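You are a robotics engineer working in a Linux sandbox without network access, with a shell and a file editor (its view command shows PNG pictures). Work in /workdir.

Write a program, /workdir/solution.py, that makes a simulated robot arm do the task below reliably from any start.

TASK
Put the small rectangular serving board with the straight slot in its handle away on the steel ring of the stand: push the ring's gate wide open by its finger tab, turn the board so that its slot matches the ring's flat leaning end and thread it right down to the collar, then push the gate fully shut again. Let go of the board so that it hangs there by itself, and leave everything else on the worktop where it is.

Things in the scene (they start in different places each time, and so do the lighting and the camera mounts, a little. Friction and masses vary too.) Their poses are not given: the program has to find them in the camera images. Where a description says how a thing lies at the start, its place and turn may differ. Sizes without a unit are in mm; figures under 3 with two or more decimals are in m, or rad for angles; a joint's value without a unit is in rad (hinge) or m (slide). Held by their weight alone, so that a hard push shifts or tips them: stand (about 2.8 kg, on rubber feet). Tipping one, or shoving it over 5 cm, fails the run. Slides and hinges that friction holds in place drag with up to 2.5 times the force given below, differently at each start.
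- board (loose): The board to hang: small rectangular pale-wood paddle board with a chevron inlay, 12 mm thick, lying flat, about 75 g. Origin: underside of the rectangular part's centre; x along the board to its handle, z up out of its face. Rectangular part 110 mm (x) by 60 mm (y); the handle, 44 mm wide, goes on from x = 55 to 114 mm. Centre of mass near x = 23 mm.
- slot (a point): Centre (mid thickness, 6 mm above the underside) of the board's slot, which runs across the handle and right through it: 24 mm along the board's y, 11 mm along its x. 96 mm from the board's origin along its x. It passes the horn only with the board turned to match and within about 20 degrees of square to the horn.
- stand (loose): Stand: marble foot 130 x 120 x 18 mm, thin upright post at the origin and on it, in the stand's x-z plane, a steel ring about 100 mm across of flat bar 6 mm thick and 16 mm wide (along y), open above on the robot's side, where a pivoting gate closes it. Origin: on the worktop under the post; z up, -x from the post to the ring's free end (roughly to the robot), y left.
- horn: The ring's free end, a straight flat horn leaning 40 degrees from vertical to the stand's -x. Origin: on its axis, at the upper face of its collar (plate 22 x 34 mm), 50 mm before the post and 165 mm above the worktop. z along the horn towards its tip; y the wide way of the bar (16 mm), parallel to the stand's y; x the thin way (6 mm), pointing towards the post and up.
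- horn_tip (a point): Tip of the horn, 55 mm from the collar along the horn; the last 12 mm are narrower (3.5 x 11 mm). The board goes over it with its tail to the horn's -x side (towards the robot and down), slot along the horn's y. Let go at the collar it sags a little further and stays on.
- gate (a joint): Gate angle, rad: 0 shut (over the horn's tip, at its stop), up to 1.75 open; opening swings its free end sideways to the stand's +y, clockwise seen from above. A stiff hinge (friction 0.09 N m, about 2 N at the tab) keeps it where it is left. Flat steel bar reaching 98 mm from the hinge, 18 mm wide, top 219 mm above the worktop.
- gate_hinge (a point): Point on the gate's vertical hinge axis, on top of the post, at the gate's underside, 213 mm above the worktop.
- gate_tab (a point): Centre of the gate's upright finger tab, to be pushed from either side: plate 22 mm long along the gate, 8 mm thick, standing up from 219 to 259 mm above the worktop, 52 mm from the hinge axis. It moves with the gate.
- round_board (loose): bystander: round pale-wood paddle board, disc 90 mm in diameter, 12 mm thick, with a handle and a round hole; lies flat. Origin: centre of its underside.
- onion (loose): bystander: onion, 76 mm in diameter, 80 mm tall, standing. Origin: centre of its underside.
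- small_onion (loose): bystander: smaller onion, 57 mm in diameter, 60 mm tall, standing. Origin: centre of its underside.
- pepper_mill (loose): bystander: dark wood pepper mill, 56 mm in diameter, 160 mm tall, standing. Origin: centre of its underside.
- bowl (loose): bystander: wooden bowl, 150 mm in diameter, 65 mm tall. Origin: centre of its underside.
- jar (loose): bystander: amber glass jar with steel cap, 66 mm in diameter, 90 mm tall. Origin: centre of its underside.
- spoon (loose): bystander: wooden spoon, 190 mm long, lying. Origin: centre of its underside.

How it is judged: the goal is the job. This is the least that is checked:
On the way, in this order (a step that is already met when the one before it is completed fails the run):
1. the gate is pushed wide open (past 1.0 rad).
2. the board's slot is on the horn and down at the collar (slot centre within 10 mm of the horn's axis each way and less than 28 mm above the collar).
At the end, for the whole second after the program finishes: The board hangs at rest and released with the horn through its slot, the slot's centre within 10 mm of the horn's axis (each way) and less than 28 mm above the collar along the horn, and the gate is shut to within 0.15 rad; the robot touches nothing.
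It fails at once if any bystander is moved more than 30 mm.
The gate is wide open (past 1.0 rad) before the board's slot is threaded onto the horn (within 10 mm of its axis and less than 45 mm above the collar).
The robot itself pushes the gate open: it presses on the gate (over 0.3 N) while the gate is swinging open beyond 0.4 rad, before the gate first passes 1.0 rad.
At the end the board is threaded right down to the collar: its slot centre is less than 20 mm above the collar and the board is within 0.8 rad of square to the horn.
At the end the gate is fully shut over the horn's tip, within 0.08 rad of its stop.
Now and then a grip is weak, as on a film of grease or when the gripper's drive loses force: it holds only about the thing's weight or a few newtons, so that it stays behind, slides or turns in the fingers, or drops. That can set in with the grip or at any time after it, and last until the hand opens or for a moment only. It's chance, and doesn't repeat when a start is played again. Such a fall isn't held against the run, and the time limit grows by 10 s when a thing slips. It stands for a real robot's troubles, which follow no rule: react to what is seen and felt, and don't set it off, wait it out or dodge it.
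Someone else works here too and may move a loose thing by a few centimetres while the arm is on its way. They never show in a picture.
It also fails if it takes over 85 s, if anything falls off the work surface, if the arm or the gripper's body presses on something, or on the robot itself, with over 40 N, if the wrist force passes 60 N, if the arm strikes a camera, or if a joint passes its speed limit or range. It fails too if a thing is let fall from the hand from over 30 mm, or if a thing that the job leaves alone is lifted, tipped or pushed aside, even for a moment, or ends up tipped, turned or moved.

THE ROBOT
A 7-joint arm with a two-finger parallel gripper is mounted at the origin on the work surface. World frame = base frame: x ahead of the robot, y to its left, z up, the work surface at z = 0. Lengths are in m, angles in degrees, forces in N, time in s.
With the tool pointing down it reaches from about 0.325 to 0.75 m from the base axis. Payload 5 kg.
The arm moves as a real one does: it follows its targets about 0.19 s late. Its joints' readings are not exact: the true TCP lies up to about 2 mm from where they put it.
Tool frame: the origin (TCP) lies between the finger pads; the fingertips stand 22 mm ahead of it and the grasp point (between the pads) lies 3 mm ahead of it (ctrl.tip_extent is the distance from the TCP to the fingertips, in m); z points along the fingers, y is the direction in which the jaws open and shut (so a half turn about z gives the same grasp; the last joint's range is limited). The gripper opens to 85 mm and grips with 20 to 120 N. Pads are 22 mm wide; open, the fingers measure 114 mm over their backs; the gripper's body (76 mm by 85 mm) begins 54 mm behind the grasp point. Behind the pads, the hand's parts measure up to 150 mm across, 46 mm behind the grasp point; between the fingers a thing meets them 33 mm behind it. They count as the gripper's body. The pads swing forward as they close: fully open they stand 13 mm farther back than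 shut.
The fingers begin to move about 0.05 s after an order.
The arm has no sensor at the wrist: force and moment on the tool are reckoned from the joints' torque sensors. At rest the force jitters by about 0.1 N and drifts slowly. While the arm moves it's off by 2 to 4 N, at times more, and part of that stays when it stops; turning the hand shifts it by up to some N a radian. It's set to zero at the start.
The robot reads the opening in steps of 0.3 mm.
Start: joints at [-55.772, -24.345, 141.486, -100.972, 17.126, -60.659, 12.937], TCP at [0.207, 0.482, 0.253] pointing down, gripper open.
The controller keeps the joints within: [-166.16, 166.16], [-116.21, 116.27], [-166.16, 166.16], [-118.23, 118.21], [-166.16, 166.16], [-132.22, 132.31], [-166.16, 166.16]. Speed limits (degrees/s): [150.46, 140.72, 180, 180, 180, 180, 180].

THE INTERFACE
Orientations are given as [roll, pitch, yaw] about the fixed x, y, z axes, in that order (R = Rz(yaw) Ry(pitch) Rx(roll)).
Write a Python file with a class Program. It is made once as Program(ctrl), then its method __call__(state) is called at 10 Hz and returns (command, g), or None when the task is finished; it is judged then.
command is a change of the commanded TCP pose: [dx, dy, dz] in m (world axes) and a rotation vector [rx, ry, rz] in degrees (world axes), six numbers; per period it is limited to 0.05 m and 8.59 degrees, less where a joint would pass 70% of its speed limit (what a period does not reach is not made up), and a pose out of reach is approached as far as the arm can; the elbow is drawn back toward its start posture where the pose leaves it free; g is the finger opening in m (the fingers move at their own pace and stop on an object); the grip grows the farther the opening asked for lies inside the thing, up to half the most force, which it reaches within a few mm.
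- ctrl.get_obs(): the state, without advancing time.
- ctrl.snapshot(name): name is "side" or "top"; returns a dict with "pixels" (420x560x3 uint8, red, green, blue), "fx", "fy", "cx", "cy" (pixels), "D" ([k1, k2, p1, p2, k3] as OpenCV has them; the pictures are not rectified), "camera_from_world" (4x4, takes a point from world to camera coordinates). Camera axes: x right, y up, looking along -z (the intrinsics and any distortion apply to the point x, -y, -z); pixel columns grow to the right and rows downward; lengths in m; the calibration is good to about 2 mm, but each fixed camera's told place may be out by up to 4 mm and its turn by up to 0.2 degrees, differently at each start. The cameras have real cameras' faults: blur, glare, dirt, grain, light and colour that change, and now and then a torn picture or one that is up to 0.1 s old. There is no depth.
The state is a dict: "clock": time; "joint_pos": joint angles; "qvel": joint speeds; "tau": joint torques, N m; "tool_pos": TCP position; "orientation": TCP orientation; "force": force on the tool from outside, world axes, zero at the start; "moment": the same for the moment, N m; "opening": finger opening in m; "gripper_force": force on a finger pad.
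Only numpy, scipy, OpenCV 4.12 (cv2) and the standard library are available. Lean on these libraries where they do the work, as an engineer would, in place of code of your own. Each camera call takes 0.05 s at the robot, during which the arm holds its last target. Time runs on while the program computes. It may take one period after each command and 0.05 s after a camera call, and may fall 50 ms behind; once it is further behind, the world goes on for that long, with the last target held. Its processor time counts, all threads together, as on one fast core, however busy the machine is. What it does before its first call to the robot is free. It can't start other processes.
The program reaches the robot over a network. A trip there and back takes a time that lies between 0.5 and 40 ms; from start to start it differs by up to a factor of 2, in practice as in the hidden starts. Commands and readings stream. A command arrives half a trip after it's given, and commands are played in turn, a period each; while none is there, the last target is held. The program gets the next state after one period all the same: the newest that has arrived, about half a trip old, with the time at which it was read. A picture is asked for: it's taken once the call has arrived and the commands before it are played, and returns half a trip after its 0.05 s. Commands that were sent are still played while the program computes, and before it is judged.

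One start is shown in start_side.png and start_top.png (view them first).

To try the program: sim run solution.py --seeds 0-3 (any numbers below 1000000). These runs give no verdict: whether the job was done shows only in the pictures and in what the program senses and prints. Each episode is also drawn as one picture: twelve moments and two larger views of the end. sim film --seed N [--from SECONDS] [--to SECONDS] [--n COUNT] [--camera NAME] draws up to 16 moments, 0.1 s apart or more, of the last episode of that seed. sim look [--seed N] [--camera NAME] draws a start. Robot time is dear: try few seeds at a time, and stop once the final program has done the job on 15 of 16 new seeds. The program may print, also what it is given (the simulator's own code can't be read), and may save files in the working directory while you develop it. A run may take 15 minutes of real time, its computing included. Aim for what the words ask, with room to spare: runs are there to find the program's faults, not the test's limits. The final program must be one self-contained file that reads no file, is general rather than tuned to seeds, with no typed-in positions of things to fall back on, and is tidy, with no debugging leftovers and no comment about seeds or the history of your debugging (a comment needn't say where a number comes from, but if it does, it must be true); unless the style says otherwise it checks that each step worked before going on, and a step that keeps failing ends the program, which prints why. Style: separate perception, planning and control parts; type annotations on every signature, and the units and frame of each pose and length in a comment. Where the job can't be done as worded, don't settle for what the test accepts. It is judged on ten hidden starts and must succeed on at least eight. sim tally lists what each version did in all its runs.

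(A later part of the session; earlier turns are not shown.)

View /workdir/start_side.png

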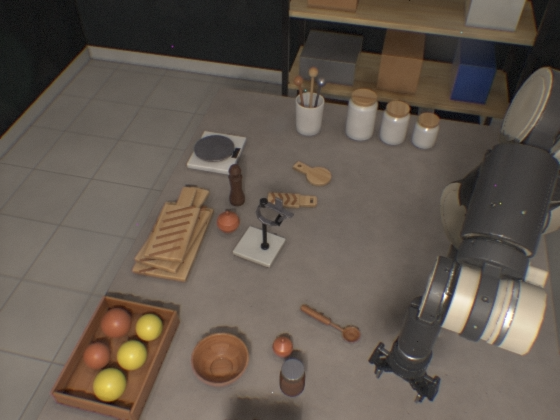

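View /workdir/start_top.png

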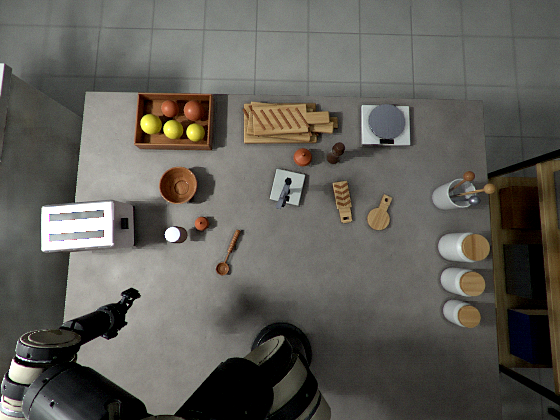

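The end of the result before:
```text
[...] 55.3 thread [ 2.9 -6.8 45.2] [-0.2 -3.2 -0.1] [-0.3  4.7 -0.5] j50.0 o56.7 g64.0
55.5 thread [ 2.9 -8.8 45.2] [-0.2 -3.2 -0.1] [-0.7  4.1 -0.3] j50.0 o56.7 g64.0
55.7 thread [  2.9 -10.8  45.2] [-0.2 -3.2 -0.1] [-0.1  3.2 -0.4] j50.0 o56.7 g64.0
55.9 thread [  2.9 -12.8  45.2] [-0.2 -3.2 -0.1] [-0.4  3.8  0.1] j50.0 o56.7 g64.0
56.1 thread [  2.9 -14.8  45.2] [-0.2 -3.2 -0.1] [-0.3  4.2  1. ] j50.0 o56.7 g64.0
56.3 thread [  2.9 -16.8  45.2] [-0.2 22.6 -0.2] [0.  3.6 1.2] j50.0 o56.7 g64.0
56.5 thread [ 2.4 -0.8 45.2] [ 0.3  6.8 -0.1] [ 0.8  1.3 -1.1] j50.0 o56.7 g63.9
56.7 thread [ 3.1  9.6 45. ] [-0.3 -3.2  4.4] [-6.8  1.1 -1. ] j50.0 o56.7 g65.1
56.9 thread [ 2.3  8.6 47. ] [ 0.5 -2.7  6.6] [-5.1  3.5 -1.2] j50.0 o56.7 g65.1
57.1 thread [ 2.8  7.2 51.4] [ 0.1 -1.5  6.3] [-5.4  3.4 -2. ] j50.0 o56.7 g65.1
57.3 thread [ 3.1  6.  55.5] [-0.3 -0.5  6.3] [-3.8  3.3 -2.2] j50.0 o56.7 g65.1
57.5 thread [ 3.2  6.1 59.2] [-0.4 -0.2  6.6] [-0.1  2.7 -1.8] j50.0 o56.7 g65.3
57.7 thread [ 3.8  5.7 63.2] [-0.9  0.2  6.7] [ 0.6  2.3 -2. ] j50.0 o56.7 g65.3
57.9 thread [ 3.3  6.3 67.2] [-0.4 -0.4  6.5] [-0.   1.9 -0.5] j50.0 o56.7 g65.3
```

```bash
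cd /workdir && PYTHONPATH=dev python3 - <<'E'
from ed import *
s=open('/workdir/solution.py').read()
i=s.index('''    def run(self) -> Steps:
        """Returns whether the board is on the horn''');j=s.index('    def slide_down')
rep(s[i:j],'''    def run(self, eye: Array) -> Steps:
        """Returns whether the board is on the horn; if not, it is above the tip again.

        A slot that is not where the camera at `eye` (m, world) put it is sought along the line of sight.
        """
        arm = self.arm
        sight = (self.horn[:3, 3] - eye) @ self.horn[:3, :2]
        yield from arm.move((self.hand(APPROACH_HEIGHT), arm.NEAR * 0.6), (self.hand(self.POISED_HEIGHT), arm.SLOW))
        for attempt, shift in enumerate(self.GUESSES):
            if attempt:
                if not (yield from self.draw_off(self.POISED_HEIGHT)):
                    return True
                self.offset = self.USUAL_OFFSET + shift * sight / np.linalg.norm(sight)
                yield from arm.move((self.hand(self.POISED_HEIGHT), arm.SLOW), within=None)
                yield from arm.wait(2)
            self.rest = yield from arm.mean_force()
            yield from arm.move((self.hand(self.FEELING_HEIGHT), arm.SLOW * 0.6), within=None)
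            yield from arm.wait(2)
            if not arm.grips_firmly():
                break
            centred = (yield from self.centre(0)) and (yield from self.centre(1))
            # A grip that weakens with the tip in the slot feels no walls, but lets the board follow the horn.
            if (centred or not arm.grips_firmly()) and (yield from self.slide_down()):
                return True
            if not arm.grips_firmly():
                break
        return not (yield from self.draw_off(APPROACH_HEIGHT + 0.02))

    def centre(self, axis: int) -> Steps:
        """Touch the slot's two walls along one of the horn's axes and go to their middle, if both are there."""
        arm, play, start = self.arm, self.play[axis], self.offset[axis]
        walls = []
        for sign in (1, -1):
            push = 0.0
            while push < self.CONTACT and arm.grips_firmly():
                if sign * (self.offset[axis] - start) > play + 0.006:
                    return False
                self.offset[axis] += sign * self.FEELING_STEP[axis]
                yield from arm.step(self.hand(self.FEELING_HEIGHT))
                push = -sign * self.force()[axis]
            if push >= self.CONTACT:
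                walls.append(self.slot()[axis])
            self.offset[axis] = walls[0] - play / 2 if len(walls) == 1 else np.mean(walls) if walls else start
            yield from arm.step(self.hand(self.FEELING_HEIGHT))
            yield from arm.wait(2)
        return len(walls) == 2 and 0.2 * play < walls[0] - walls[1] < play + 0.006

''')
rep('''    def draw_off(self) -> Steps:
        """Back up the horn; returns False if the board has sunk in the fingers and is caught on it."""
        for height in np.arange(self.slot()[2] - SLOT[2, 3], APPROACH_HEIGHT + 0.02, 0.002):
''','''    def draw_off(self, top: float) -> Steps:
        """Back up the horn to `top` (m); returns False if the board has sunk in the fingers and is caught on it."""
        for height in [*np.arange(self.slot()[2] - SLOT[2, 3], top, 0.002), top, top]:
''')
rep('''    FEELING_HEIGHT = HORN_SHOULDER''','''    POISED_HEIGHT = ENTRY_HEIGHT + 0.003  # above the collar, just clear of the tip, m
    FEELING_HEIGHT = HORN_SHOULDER''')
rep('''along the horn's x and y

    def __init__(self, arm: Arm, plan''','''along the horn's x and y
    GUESSES = (0, 0.0055, -0.0055)  # where it is tried in turn, m from there

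    def __init__(self, arm: Arm, plan''')
rep('''self.stand, grip)).run()):''','''self.stand, grip)).run(view.eye)):''')
save()
E
sed -i 's/^def _thread(self):/def _thread(self,eye):/; s/yield from _th(self)/yield from _th(self,eye)/' dev/hook.py
cat > dev/iG.py <<'E'

_mg2=Perception.measure_grip
def _mg3(self,view,board,*a):
    m,d=_mg2(self,view,board,*a)
    s=(board@SLOT)[:3,3]-view.eye;s[:]=s/np.linalg.norm(s)
    return (None if m is None else m+0.011*s),d
Perception.measure_grip=_mg3
E
awk 'length>120' solution.py; dev/go 601; dev/go 603 dev/iG.py
```

```text
seed 601: ran (59.23 s, 2.01 s of it while the program computed)
  peaks (forces smoothed over 0.04 s; joint_speed as a share of its limit): {'wrist_N': 26.92, 'joint_speed': 0.48}
      3.9       find_stand [638.2 -27.5  10.1]
      5.3   8.3 swing_gate 1.8710119184106588 [-131  -48  133  -73   35  -74   83]
     11.0       find_board [ 587.6 -212.7  142.4] 0.51
      9.1  11.0 hover_over_board  [-158  -45  156  -89   22  -51   28]
     11.0       transfer [ 415.5 -195.2    0. ] Grip(along=0.043, lean=np.float64(0.0), flipped=True) 0.04
     11.0  14.4 grasp True [-159  -53  160  -94   26  -38   25]
     17.5  17.8 ease_grip  [-147  -60  134 -109   67  -43  127]
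     22.0       find_board [ 404.9 -196.3    1.9] 0.74
     18.9  22.0 hover_over_board  [-160  -31  164 -113   15  -41   -4]
     22.0  26.1 grasp True [-162  -69  161  -76   20  -80   -9]
     28.7       find_stand [638.4 -27.7   9.6]
     28.7       find_raised_board [-1.1 -2.2  2.1] 0.7
     28.7       measure_grip [ 0.1 -4.4 -1.2]
    plan 40 [[0.0, 0.0], [0.0, 0.0], [1.0, 3.0], [1.0, 6.0]]
     34.6       centre 0 False [16.7  1.2]
     40.8       centre 0 True [-0.5 -3.4]
     43.2       centre 1 True [-0.5 -6.1]
     28.7  45.8 THREAD True [-0.5 -6.1] peak 7.8 [-134  -36  150 -110   27  -41  -10]
     48.6       find_stand [638.3 -27.4   9.2]
     48.6       find_raised_board [ 7.1  1.2 -8.6] -21.9
     48.6       find_hung_board 7.1
     46.3  48.6 check_board True [-136  -33  143  -76   20  -77   -3]
     50.9       find_stand [638.5 -28.    9.3]
     52.1  55.1 swing_gate 1.120464361156337 [-143  -30  159  -87   11  -65    4]
     48.6  57.9 shut_gate  [-136  -28  147  -82   15  -74    1]
    Done: the board hangs at the collar and the gate is shut.
    log 60712
1 run
seed 603: stopped at 85.00 s: out of time (85.0 s, 2.16 s of it while the program computed)
  peaks (forces smoothed over 0.04 s; joint_speed as a share of its limit): {'wrist_N': 22.71, 'joint_speed': 0.6}
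      4.6       find_stand [673.1  96.2  -3.5]
      5.8   8.8 swing_gate 1.004015161888674 [-127  -53  137  -60   34  -75  109]
     12.1       find_board [ 510.2 -341.8    0.8] 0.8
      9.6  12.1 hover_over_board  [-166  -52  147  -83   24  -55  -24]
     12.1  17.7 draw_board_in  [-157  -56  147  -98   22  -33 -107]
     19.6       find_board [ 509.8 -274.     1.8] 0.81
     17.7  19.6 hover_over_board  [-157  -58  130  -87   50  -59  -43]
     19.6       transfer [ 497.7 -231.8    0. ] Grip(along=0.023, lean=np.float64(0.0), flipped=False) 0.04
     19.6  23.2 grasp True [-160  -66  137  -89   55  -49  -46]
     24.8  25.1 ease_grip  [-155  -61  139  -95   54  -45  -41]
     27.1       find_board [ 496.7 -226.2    0.6] 0.83
     26.1  27.1 hover_over_board  [-152  -51  136  -96   43  -52  -34]
     27.1  31.2 grasp True [-163  -78  144  -57   34  -86  -17]
     34.5       find_stand [672.7  96.6  -3.1]
     34.5       find_raised_board [-1.1  3.2 -3.1] -1.3
     34.5       measure_grip [-1.8  1.2 -3.7]
    plan 30 [[0.0, 0.0], [1.0, -3.0], [3.0, 0.0], [3.0, -6.0]]
     41.9       centre 0 False [-10.6   1.2]
     47.4       centre 0 False [13.4 -3.6]
     54.6       centre 0 False [-8.  6.]
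     34.5  57.6 THREAD False [-8.  6.] peak 3.9 [ -88  -39  114 -114   36  -51   15]
     59.1       find_stand [672.8  96.3  -3.3]
     59.1       find_raised_board [-2.3  1.9 -2.3] -5.5
     59.1       measure_grip [-6.4 -1.7  0. ]
    plan 30 [[0.0, 0.0], [1.0, 0.0], [2.0, 0.0], [3.0, -3.0]]
     65.2       centre 0 False [16.   1.2]
     73.5       centre 0 False [-13.2  -3.7]
     80.7       centre 0 False [-8.1  6.1]
     59.1  83.7 THREAD False [-8.1  6.1] peak 4.2 [ -90  -36  116 -114   35  -49   14]
1 run
```

```bash
cd /workdir && PYTHONPATH=dev python3 - <<'E'
from ed import *
rep('''    USUAL_OFFSET = (0.0027, 0.0012)  # where touch finds the slot's middle on average, m along the horn's x and y
    GUESSES = (0, 0.0055, -0.0055)  # where it is tried in turn, m from there
''','''    USUAL_OFFSET = (0.0027, 0.0012, 0)  # where touch finds the slot's middle on average, m along the horn's axes
    GUESSES = (0, 0.008, -0.008)  # where it is tried in turn, m from there along the camera's line of sight
''')
rep('''# of the slot along the horn's x and y, m
        self.play''','''# of the slot from the plan along the horn's axes, m
        self.play''')
rep('''        return self.plan.hand(height, self.offset)
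''','''        return self.plan.hand(height + self.offset[2], self.offset[:2])
''')
rep('''        return (inv(self.horn) @ self.arm.tool @ inv(self.plan.grip.tool()) @ SLOT)[:3, 3]
''','''        return (inv(self.horn) @ self.arm.tool @ inv(self.plan.grip.tool()) @ SLOT)[:3, 3]

    def height(self) -> float:
        """The board's present height (m) above the collar."""
        return self.slot()[2] - SLOT[2, 3] - self.offset[2]
''')
rep("@ self.horn[:3, :2]","@ self.horn[:3, :3]")
rep("return self.slot()[2] < SLOT[2, 3] + 0.006","return self.height() < 0.006")
rep("self.offset += np.clip(0.0002","self.offset[:2] += np.clip(0.0002")
rep("np.arange(self.slot()[2] - SLOT[2, 3], top, 0.002)","np.arange(self.height(), top, 0.002)")
save()
E
awk 'length>120' solution.py; dev/go 603 dev/iG.py | tail -16;  sed 's/m+0.011/m-0.011/' dev/iG.py > dev/iH.py; dev/go 1 dev/iH.py
```

```text
     34.2       measure_grip [-1.7  1.2 -3.7]
    plan 30 [[0.0, 0.0], [1.0, -3.0], [3.0, 0.0], [3.0, -6.0]]
     42.5       centre 0 False [-10.6   1.2   0. ]
     47.9       centre 0 True [-3.6 -3.7 -5.8]
     50.0       centre 1 True [-3.6 -9.6 -5.8]
     34.2  52.6 THREAD True [-3.6 -9.6 -5.8] peak 8.0 [-108  -43  133 -110   43  -36    4]
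     55.8       find_stand [672.3  97.1  -3.3]
     55.8       find_raised_board [  8.6  -0.5 -10.3] -23.5
     55.8       find_hung_board 4.9
     53.1  55.8 check_board True [-128  -42  139  -64   26  -82   19]
     58.2       find_stand [672.4  96.8  -2.9]
     59.4  62.4 swing_gate 1.4135549822822213 [-134  -35  160  -78   12  -69   28]
     55.8  65.8 shut_gate  [-128  -35  149  -71   18  -78   25]
    Done: the board hangs at the collar and the gate is shut.
    log 56381
1 run
seed 1: ran (65.45 s, 2.25 s of it while the program computed)
  peaks (forces smoothed over 0.04 s; joint_speed as a share of its limit): {'wrist_N': 22.29, 'joint_speed': 0.47}
      4.0       find_stand [544.  271.   15.3]
      5.1   8.1 swing_gate 1.5194031014107168 [-101  -48  132  -74   35  -73  106]
     11.6       find_board [ 561.  -236.7 -127.2] 0.73
      8.9  11.6 hover_over_board  [-159  -49  145  -89   33  -53  102]
     11.6       transfer [551.3  15.4  39. ] Grip(along=0.023, lean=np.float64(0.0), flipped=False) 0.04
     11.6  15.2 grasp True [-162  -58  151  -89   38  -43   99]
     18.7  19.0 ease_grip  [-138  -49  163  -98   22  -36  -26]
     21.0       find_board [545.1  16.3  39.4] 0.7
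     20.1  21.0 hover_over_board  [-133  -41  156  -97   22  -46  -27]
     21.0  24.9 grasp True [-139  -86  156  -43   16 -103  -15]
     28.0       find_stand [544.  270.8  15.9]
     28.0       find_raised_board [ 0.5  1.9 -1.5] -0.7
     28.0       measure_grip [-0.2  0.  -2.3]
    plan 50 [[0.0, 0.0], [0.0, 0.0], [0.0, 0.0], [2.0, 0.0]]
     36.2       centre 0 False [-11.4   1.2   0. ]
     41.8       centre 0 False [12.2 -3.4 -4.7]
     47.1       centre 0 True [7.6 5.8 4.7]
     49.0       centre 1 True [ 7.6 12.   4.7]
     28.0  51.5 THREAD True [ 7.6 12.2  4.7] peak 7.7 [-100  -42  147 -107   36  -51   11]
     54.5       find_stand [543.9 270.9  15.9]
     54.5       find_raised_board [  9.    2.6 -11.1] -22.0
     54.5       find_hung_board 3.8
     52.0  54.5 check_board True [-99 -29 138 -84  20 -74  21]
     56.7       find_stand [544.  270.3  15.9]
     58.1  61.1 swing_gate 1.8156898766756058 [-108  -25  158  -96   10  -62   31]
     54.5  64.1 shut_gate  [-99 -23 145 -90  14 -71  28]
    Done: the board hangs at the collar and the gate is shut.
    log 46033
1 run
```

```bash
cd /workdir && md5sum solution.py && sim run solution.py --seeds 700-703 | cut -c1-200 && python3 dev/ends.py 700 701 702 703
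```

View /workdir/dev/z.png

```text
48708d0c006af481c623d659ab766ee4  solution.py
seed 700: ran (50.94 s, 2.29 s of it while the program computed)
  peaks (forces smoothed over 0.04 s; joint_speed as a share of its limit): {'wrist_N': 15.98, 'joint_speed': 0.54}; upsets: ['board was moved 31 mm at 10.5 s']
  printed:
    Done: the board hangs at the collar and the gate is shut.
seed 701: ran (52.0 s, 3.03 s of it while the program computed)
  peaks (forces smoothed over 0.04 s; joint_speed as a share of its limit): {'wrist_N': 15.54, 'joint_speed': 0.48}; upsets: ['board was moved 23 mm at 11.9 s']
  printed:
    Done: the board hangs at the collar and the gate is shut.
seed 702: ran (51.08 s, 1.81 s of it while the program computed)
  peaks (forces smoothed over 0.04 s; joint_speed as a share of its limit): {'wrist_N': 18.04, 'joint_speed': 0.59}
  printed:
    Done: the board hangs at the collar and the gate is shut.
seed 703: ran (54.5 s, 2.04 s of it while the program computed)
  peaks (forces smoothed over 0.04 s; joint_speed as a share of its limit): {'wrist_N': 23.37, 'joint_speed': 0.5}
  printed:
    Done: the board hangs at the collar and the gate is shut.
seed 700 drawn, picture: /workdir/pics/film_109_700.png
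seed 701 drawn, picture: /workdir/pics/film_109_701.png
seed 702 drawn, picture: /workdir/pics/film_109_702.png
seed 703 drawn, picture: /workdir/pics/film_109_703.png
4 run
```

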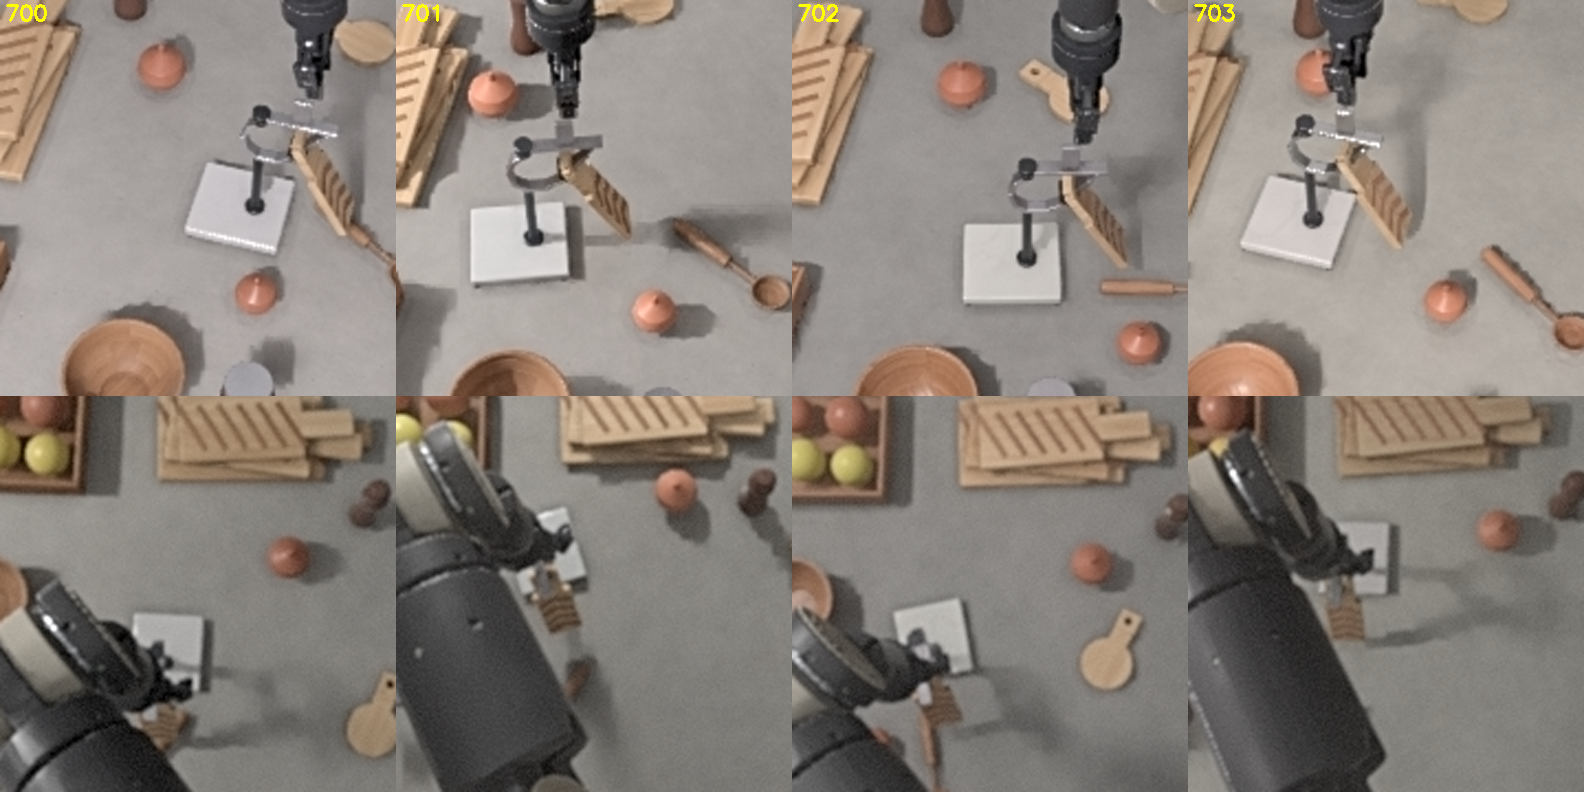

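```bash
cd /workdir && sim run solution.py --seeds 704-707 | grep -v drawn | cut -c1-260 && python3 dev/ends.py 704 705 706 707
```

View /workdir/dev/z.png

```text
seed 704: ran (49.1 s, 2.44 s of it while the program computed)
  peaks (forces smoothed over 0.04 s; joint_speed as a share of its limit): {'wrist_N': 26.9, 'joint_speed': 0.45}; upsets: ['board was moved 15 mm at 10.9 s']
  printed:
    Done: the board hangs at the collar and the gate is shut.
seed 705: ran (61.72 s, 2.29 s of it while the program computed)
  peaks (forces smoothed over 0.04 s; joint_speed as a share of its limit): {'wrist_N': 12.82, 'joint_speed': 0.51}; upsets: ['board was moved 32 mm at 12.2 s']
  printed:
    The grip has gone weak.
    Done: the board hangs at the collar and the gate is shut.
seed 706: ran (43.84 s, 1.84 s of it while the program computed)
  peaks (forces smoothed over 0.04 s; joint_speed as a share of its limit): {'wrist_N': 6.22, 'joint_speed': 0.61}
  printed:
    Done: the board hangs at the collar and the gate is shut.
seed 707: ran (51.55 s, 2.19 s of it while the program computed)
  peaks (forces smoothed over 0.04 s; joint_speed as a share of its limit): {'wrist_N': 18.74, 'joint_speed': 0.42}
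  printed:
    Done: the board hangs at the collar and the gate is shut.
4 run
```

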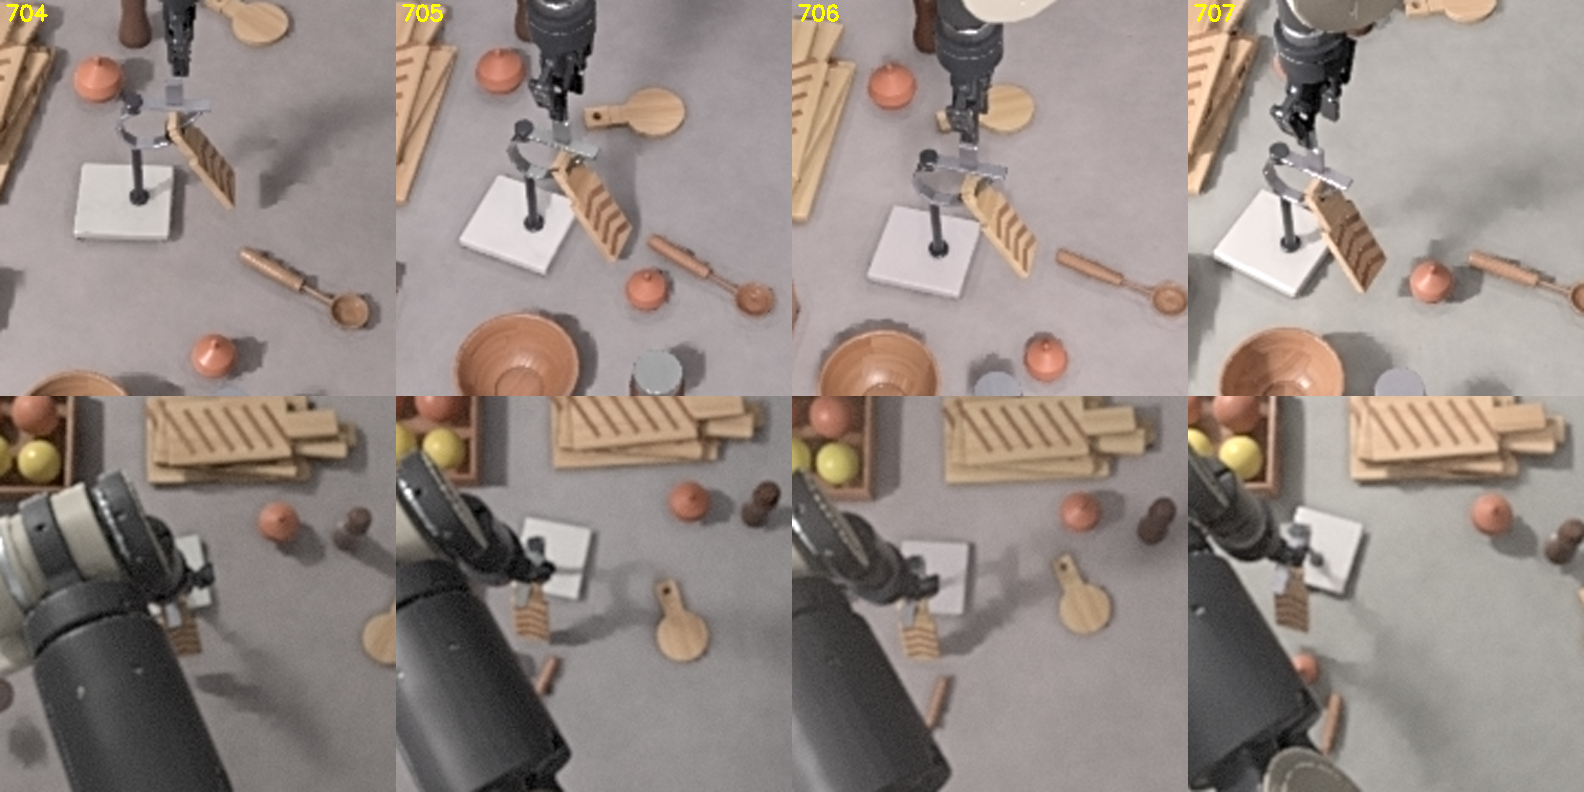

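```bash
cd /workdir && sim run solution.py --seeds 708-711 | grep -v drawn | cut -c1-260 && python3 dev/ends.py 708 709 710 711
```

View /workdir/dev/z.png

```text
seed 708: ran (55.09 s, 2.48 s of it while the program computed)
  peaks (forces smoothed over 0.04 s; joint_speed as a share of its limit): {'wrist_N': 9.88, 'joint_speed': 0.55}
  printed:
    Done: the board hangs at the collar and the gate is shut.
seed 709: ran (52.37 s, 2.08 s of it while the program computed)
  peaks (forces smoothed over 0.04 s; joint_speed as a share of its limit): {'wrist_N': 21.36, 'joint_speed': 0.43}; upsets: ['board was moved 29 mm at 10.6 s']
  printed:
    Done: the board hangs at the collar and the gate is shut.
seed 710: ran (45.03 s, 1.85 s of it while the program computed)
  peaks (forces smoothed over 0.04 s; joint_speed as a share of its limit): {'wrist_N': 7.52, 'joint_speed': 0.63}
  printed:
    Done: the board hangs at the collar and the gate is shut.
seed 711: ran (44.63 s, 2.73 s of it while the program computed)
  peaks (forces smoothed over 0.04 s; joint_speed as a share of its limit): {'wrist_N': 7.89, 'joint_speed': 0.58}; upsets: ['board was moved 17 mm at 12.0 s']
  printed:
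    Done: the board hangs at the collar and the gate is shut.
4 run
```

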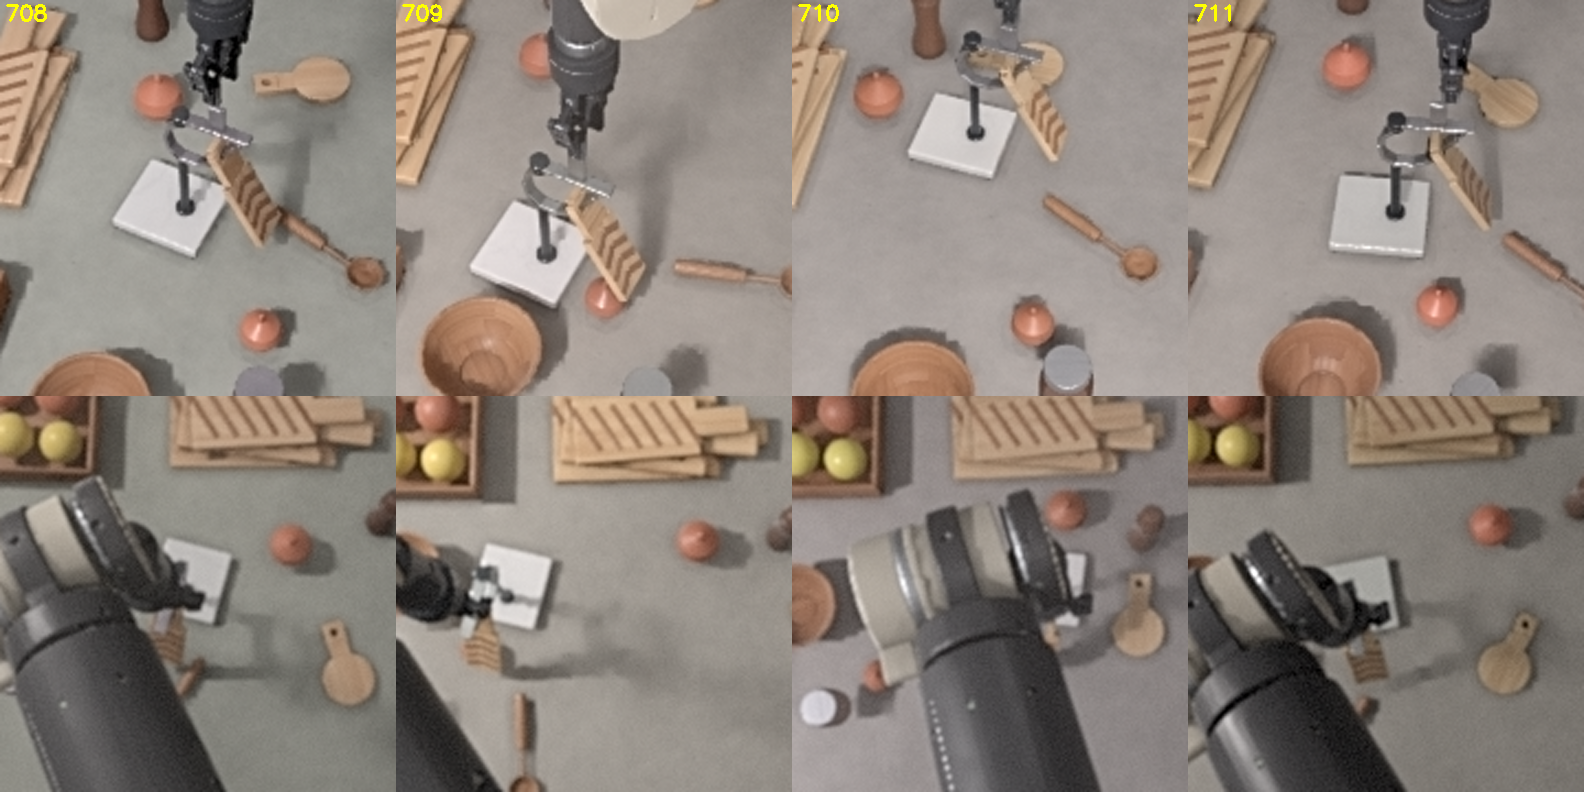

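```bash
cd /workdir && sim run solution.py --seeds 712-715 | grep -v drawn | cut -c1-260 && python3 dev/ends.py 712 713 714 715; sim film --seed 709 --from 0 --to 52 --n 2 --camera side; sim film --seed 709 --from 0 --to 52 --n 2 --camera top
```

View /workdir/dev/z.png

```text
seed 712: ran (52.62 s, 1.98 s of it while the program computed)
  peaks (forces smoothed over 0.04 s; joint_speed as a share of its limit): {'wrist_N': 12.62, 'joint_speed': 0.52}; upsets: ['board was moved 18 mm at 12.5 s']
  printed:
    Done: the board hangs at the collar and the gate is shut.
seed 713: ran (53.32 s, 1.76 s of it while the program computed)
  peaks (forces smoothed over 0.04 s; joint_speed as a share of its limit): {'wrist_N': 13.64, 'joint_speed': 0.5}; upsets: ['board was moved 25 mm at 11.0 s']
  printed:
    Done: the board hangs at the collar and the gate is shut.
seed 714: ran (51.43 s, 2.86 s of it while the program computed)
  peaks (forces smoothed over 0.04 s; joint_speed as a share of its limit): {'wrist_N': 19.31, 'joint_speed': 0.45}
  printed:
    Done: the board hangs at the collar and the gate is shut.
seed 715: ran (50.36 s, 2.0 s of it while the program computed)
  peaks (forces smoothed over 0.04 s; joint_speed as a share of its limit): {'wrist_N': 13.12, 'joint_speed': 0.65}; upsets: ['board was moved 33 mm at 11.0 s']
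  printed:
    Done: the board hangs at the collar and the gate is shut.
4 run
picture: /workdir/pics/part_10_709.png
picture: /workdir/pics/part_11_709.png
```

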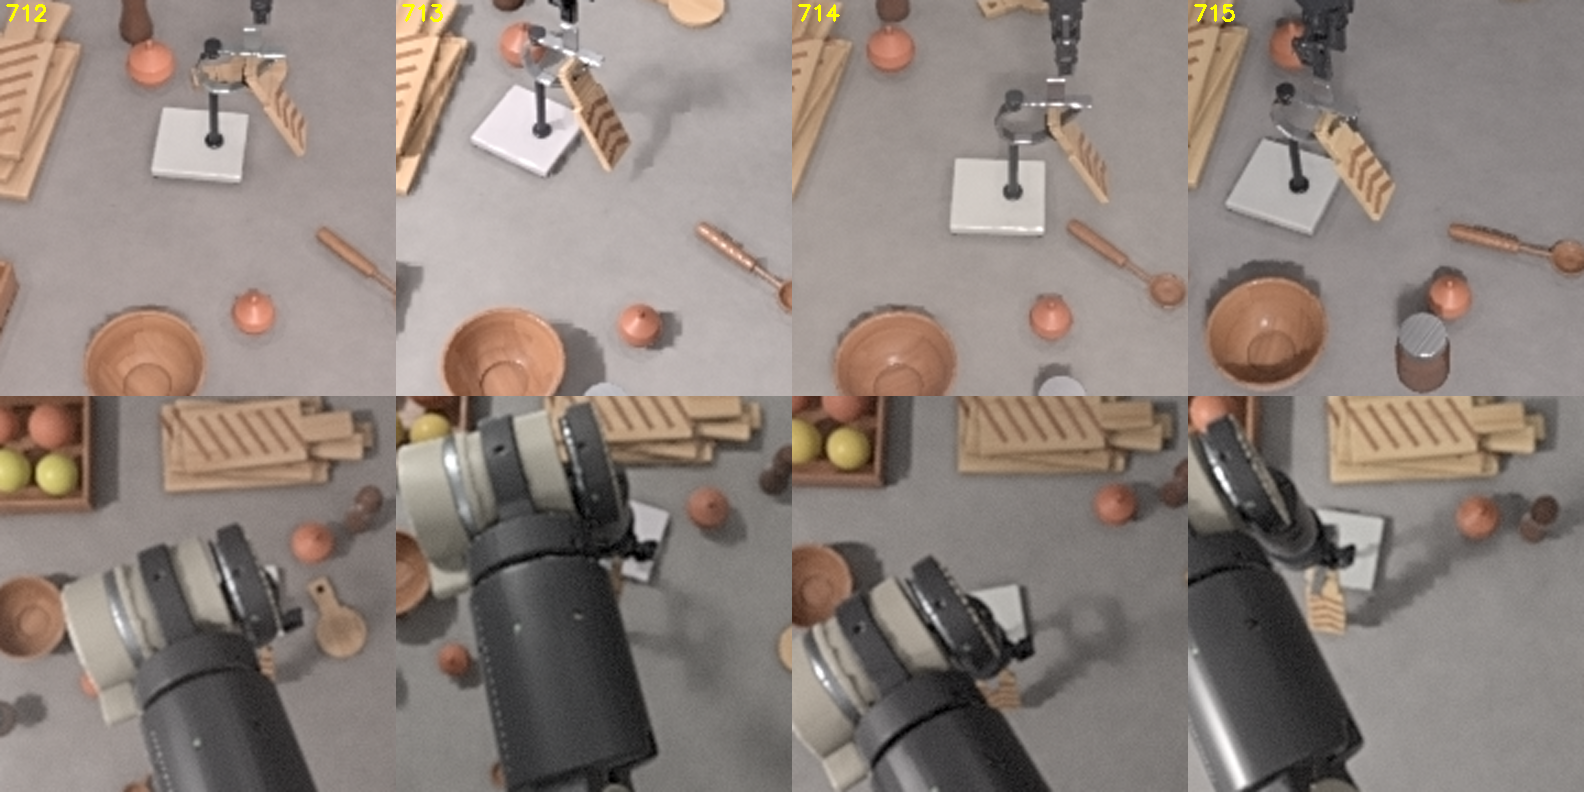

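View /workdir/pics/part_10_709.png

```bash
cd /workdir && sim tally | tail -30 | cut -c1-250; md5sum solution.py; grep -nE "open\(|seed|debug|pickle|import " solution.py; awk 'length>120' solution.py; python3 - <<'E'
import ast
t=ast.parse(open('/workdir/solution.py').read())
for n in ast.walk(t):
    if isinstance(n,ast.FunctionDef) and (n.returns is None or any(a.annotation is None and a.arg!='self' for a in n.args.args)):print('untyped',n.name)
E
```

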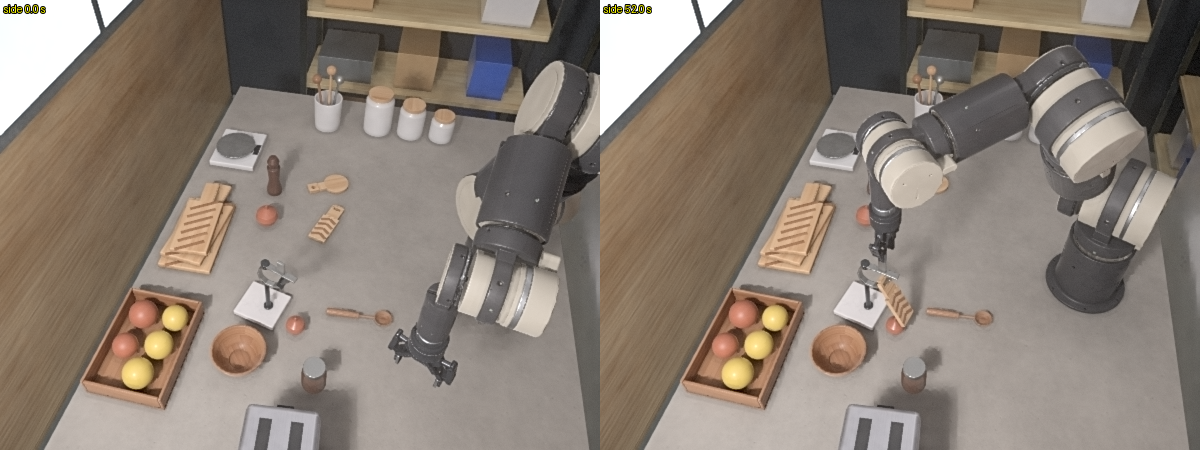

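```text
versions 1-28: 83 runs
version 29, solution.py: 9 runs, on seeds 411,500-507; peak wrist force 40 N, highest fall 3 mm, largest shift of a thing to be left alone 8 mm
version 30, dev/dbg.py: 1 runs, on seeds 506; peak wrist force 38 N, highest fall 0 mm, largest shift of a thing to be left alone 0 mm
version 31, dev/dbg.py: 1 runs, on seeds 506; peak wrist force 8 N, highest fall 2 mm, largest shift of a thing to be left alone 0 mm
version 32, dev/dbg.py: 1 runs, on seeds 506; peak wrist force 17 N, highest fall 2 mm, largest shift of a thing to be left alone 0 mm
version 33, solution.py: 4 runs, on seeds 600-603; peak wrist force 23 N, highest fall 3 mm, largest shift of a thing to be left alone 0 mm
version 34, dev/dbg.py: 1 runs, on seeds 601; peak wrist force 27 N, highest fall 11 mm, largest shift of a thing to be left alone 0 mm
version 35, dev/dbg.py: 1 runs, on seeds 601; peak wrist force 27 N, highest fall 2 mm, largest shift of a thing to be left alone 0 mm
version 36, dev/dbg.py: 1 runs, on seeds 601; peak wrist force 27 N, highest fall 2 mm, largest shift of a thing to be left alone 0 mm
version 37, dev/dbg.py: 1 runs, on seeds 603; peak wrist force 23 N, highest fall 0 mm, largest shift of a thing to be left alone 0 mm
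version 38, dev/dbg.py: 1 runs, on seeds 603; peak wrist force 23 N, highest fall 2 mm, largest shift of a thing to be left alone 0 mm
version 39, dev/dbg.py: 1 runs, on seeds 1; peak wrist force 22 N, highest fall 2 mm, largest shift of a thing to be left alone 0 mm
version 40, solution.py as it stands: 16 runs, on seeds 700-715; peak wrist force 27 N, highest fall 4 mm, largest shift of a thing to be left alone 0 mm
48708d0c006af481c623d659ab766ee4  solution.py
11:from __future__ import annotations
13:from dataclasses import dataclass
14:from typing import Any, Callable, Generator, Sequence
16:import cv2
17:import numpy as np
18:from scipy import ndimage
19:from scipy.spatial.transform import Rotation
```

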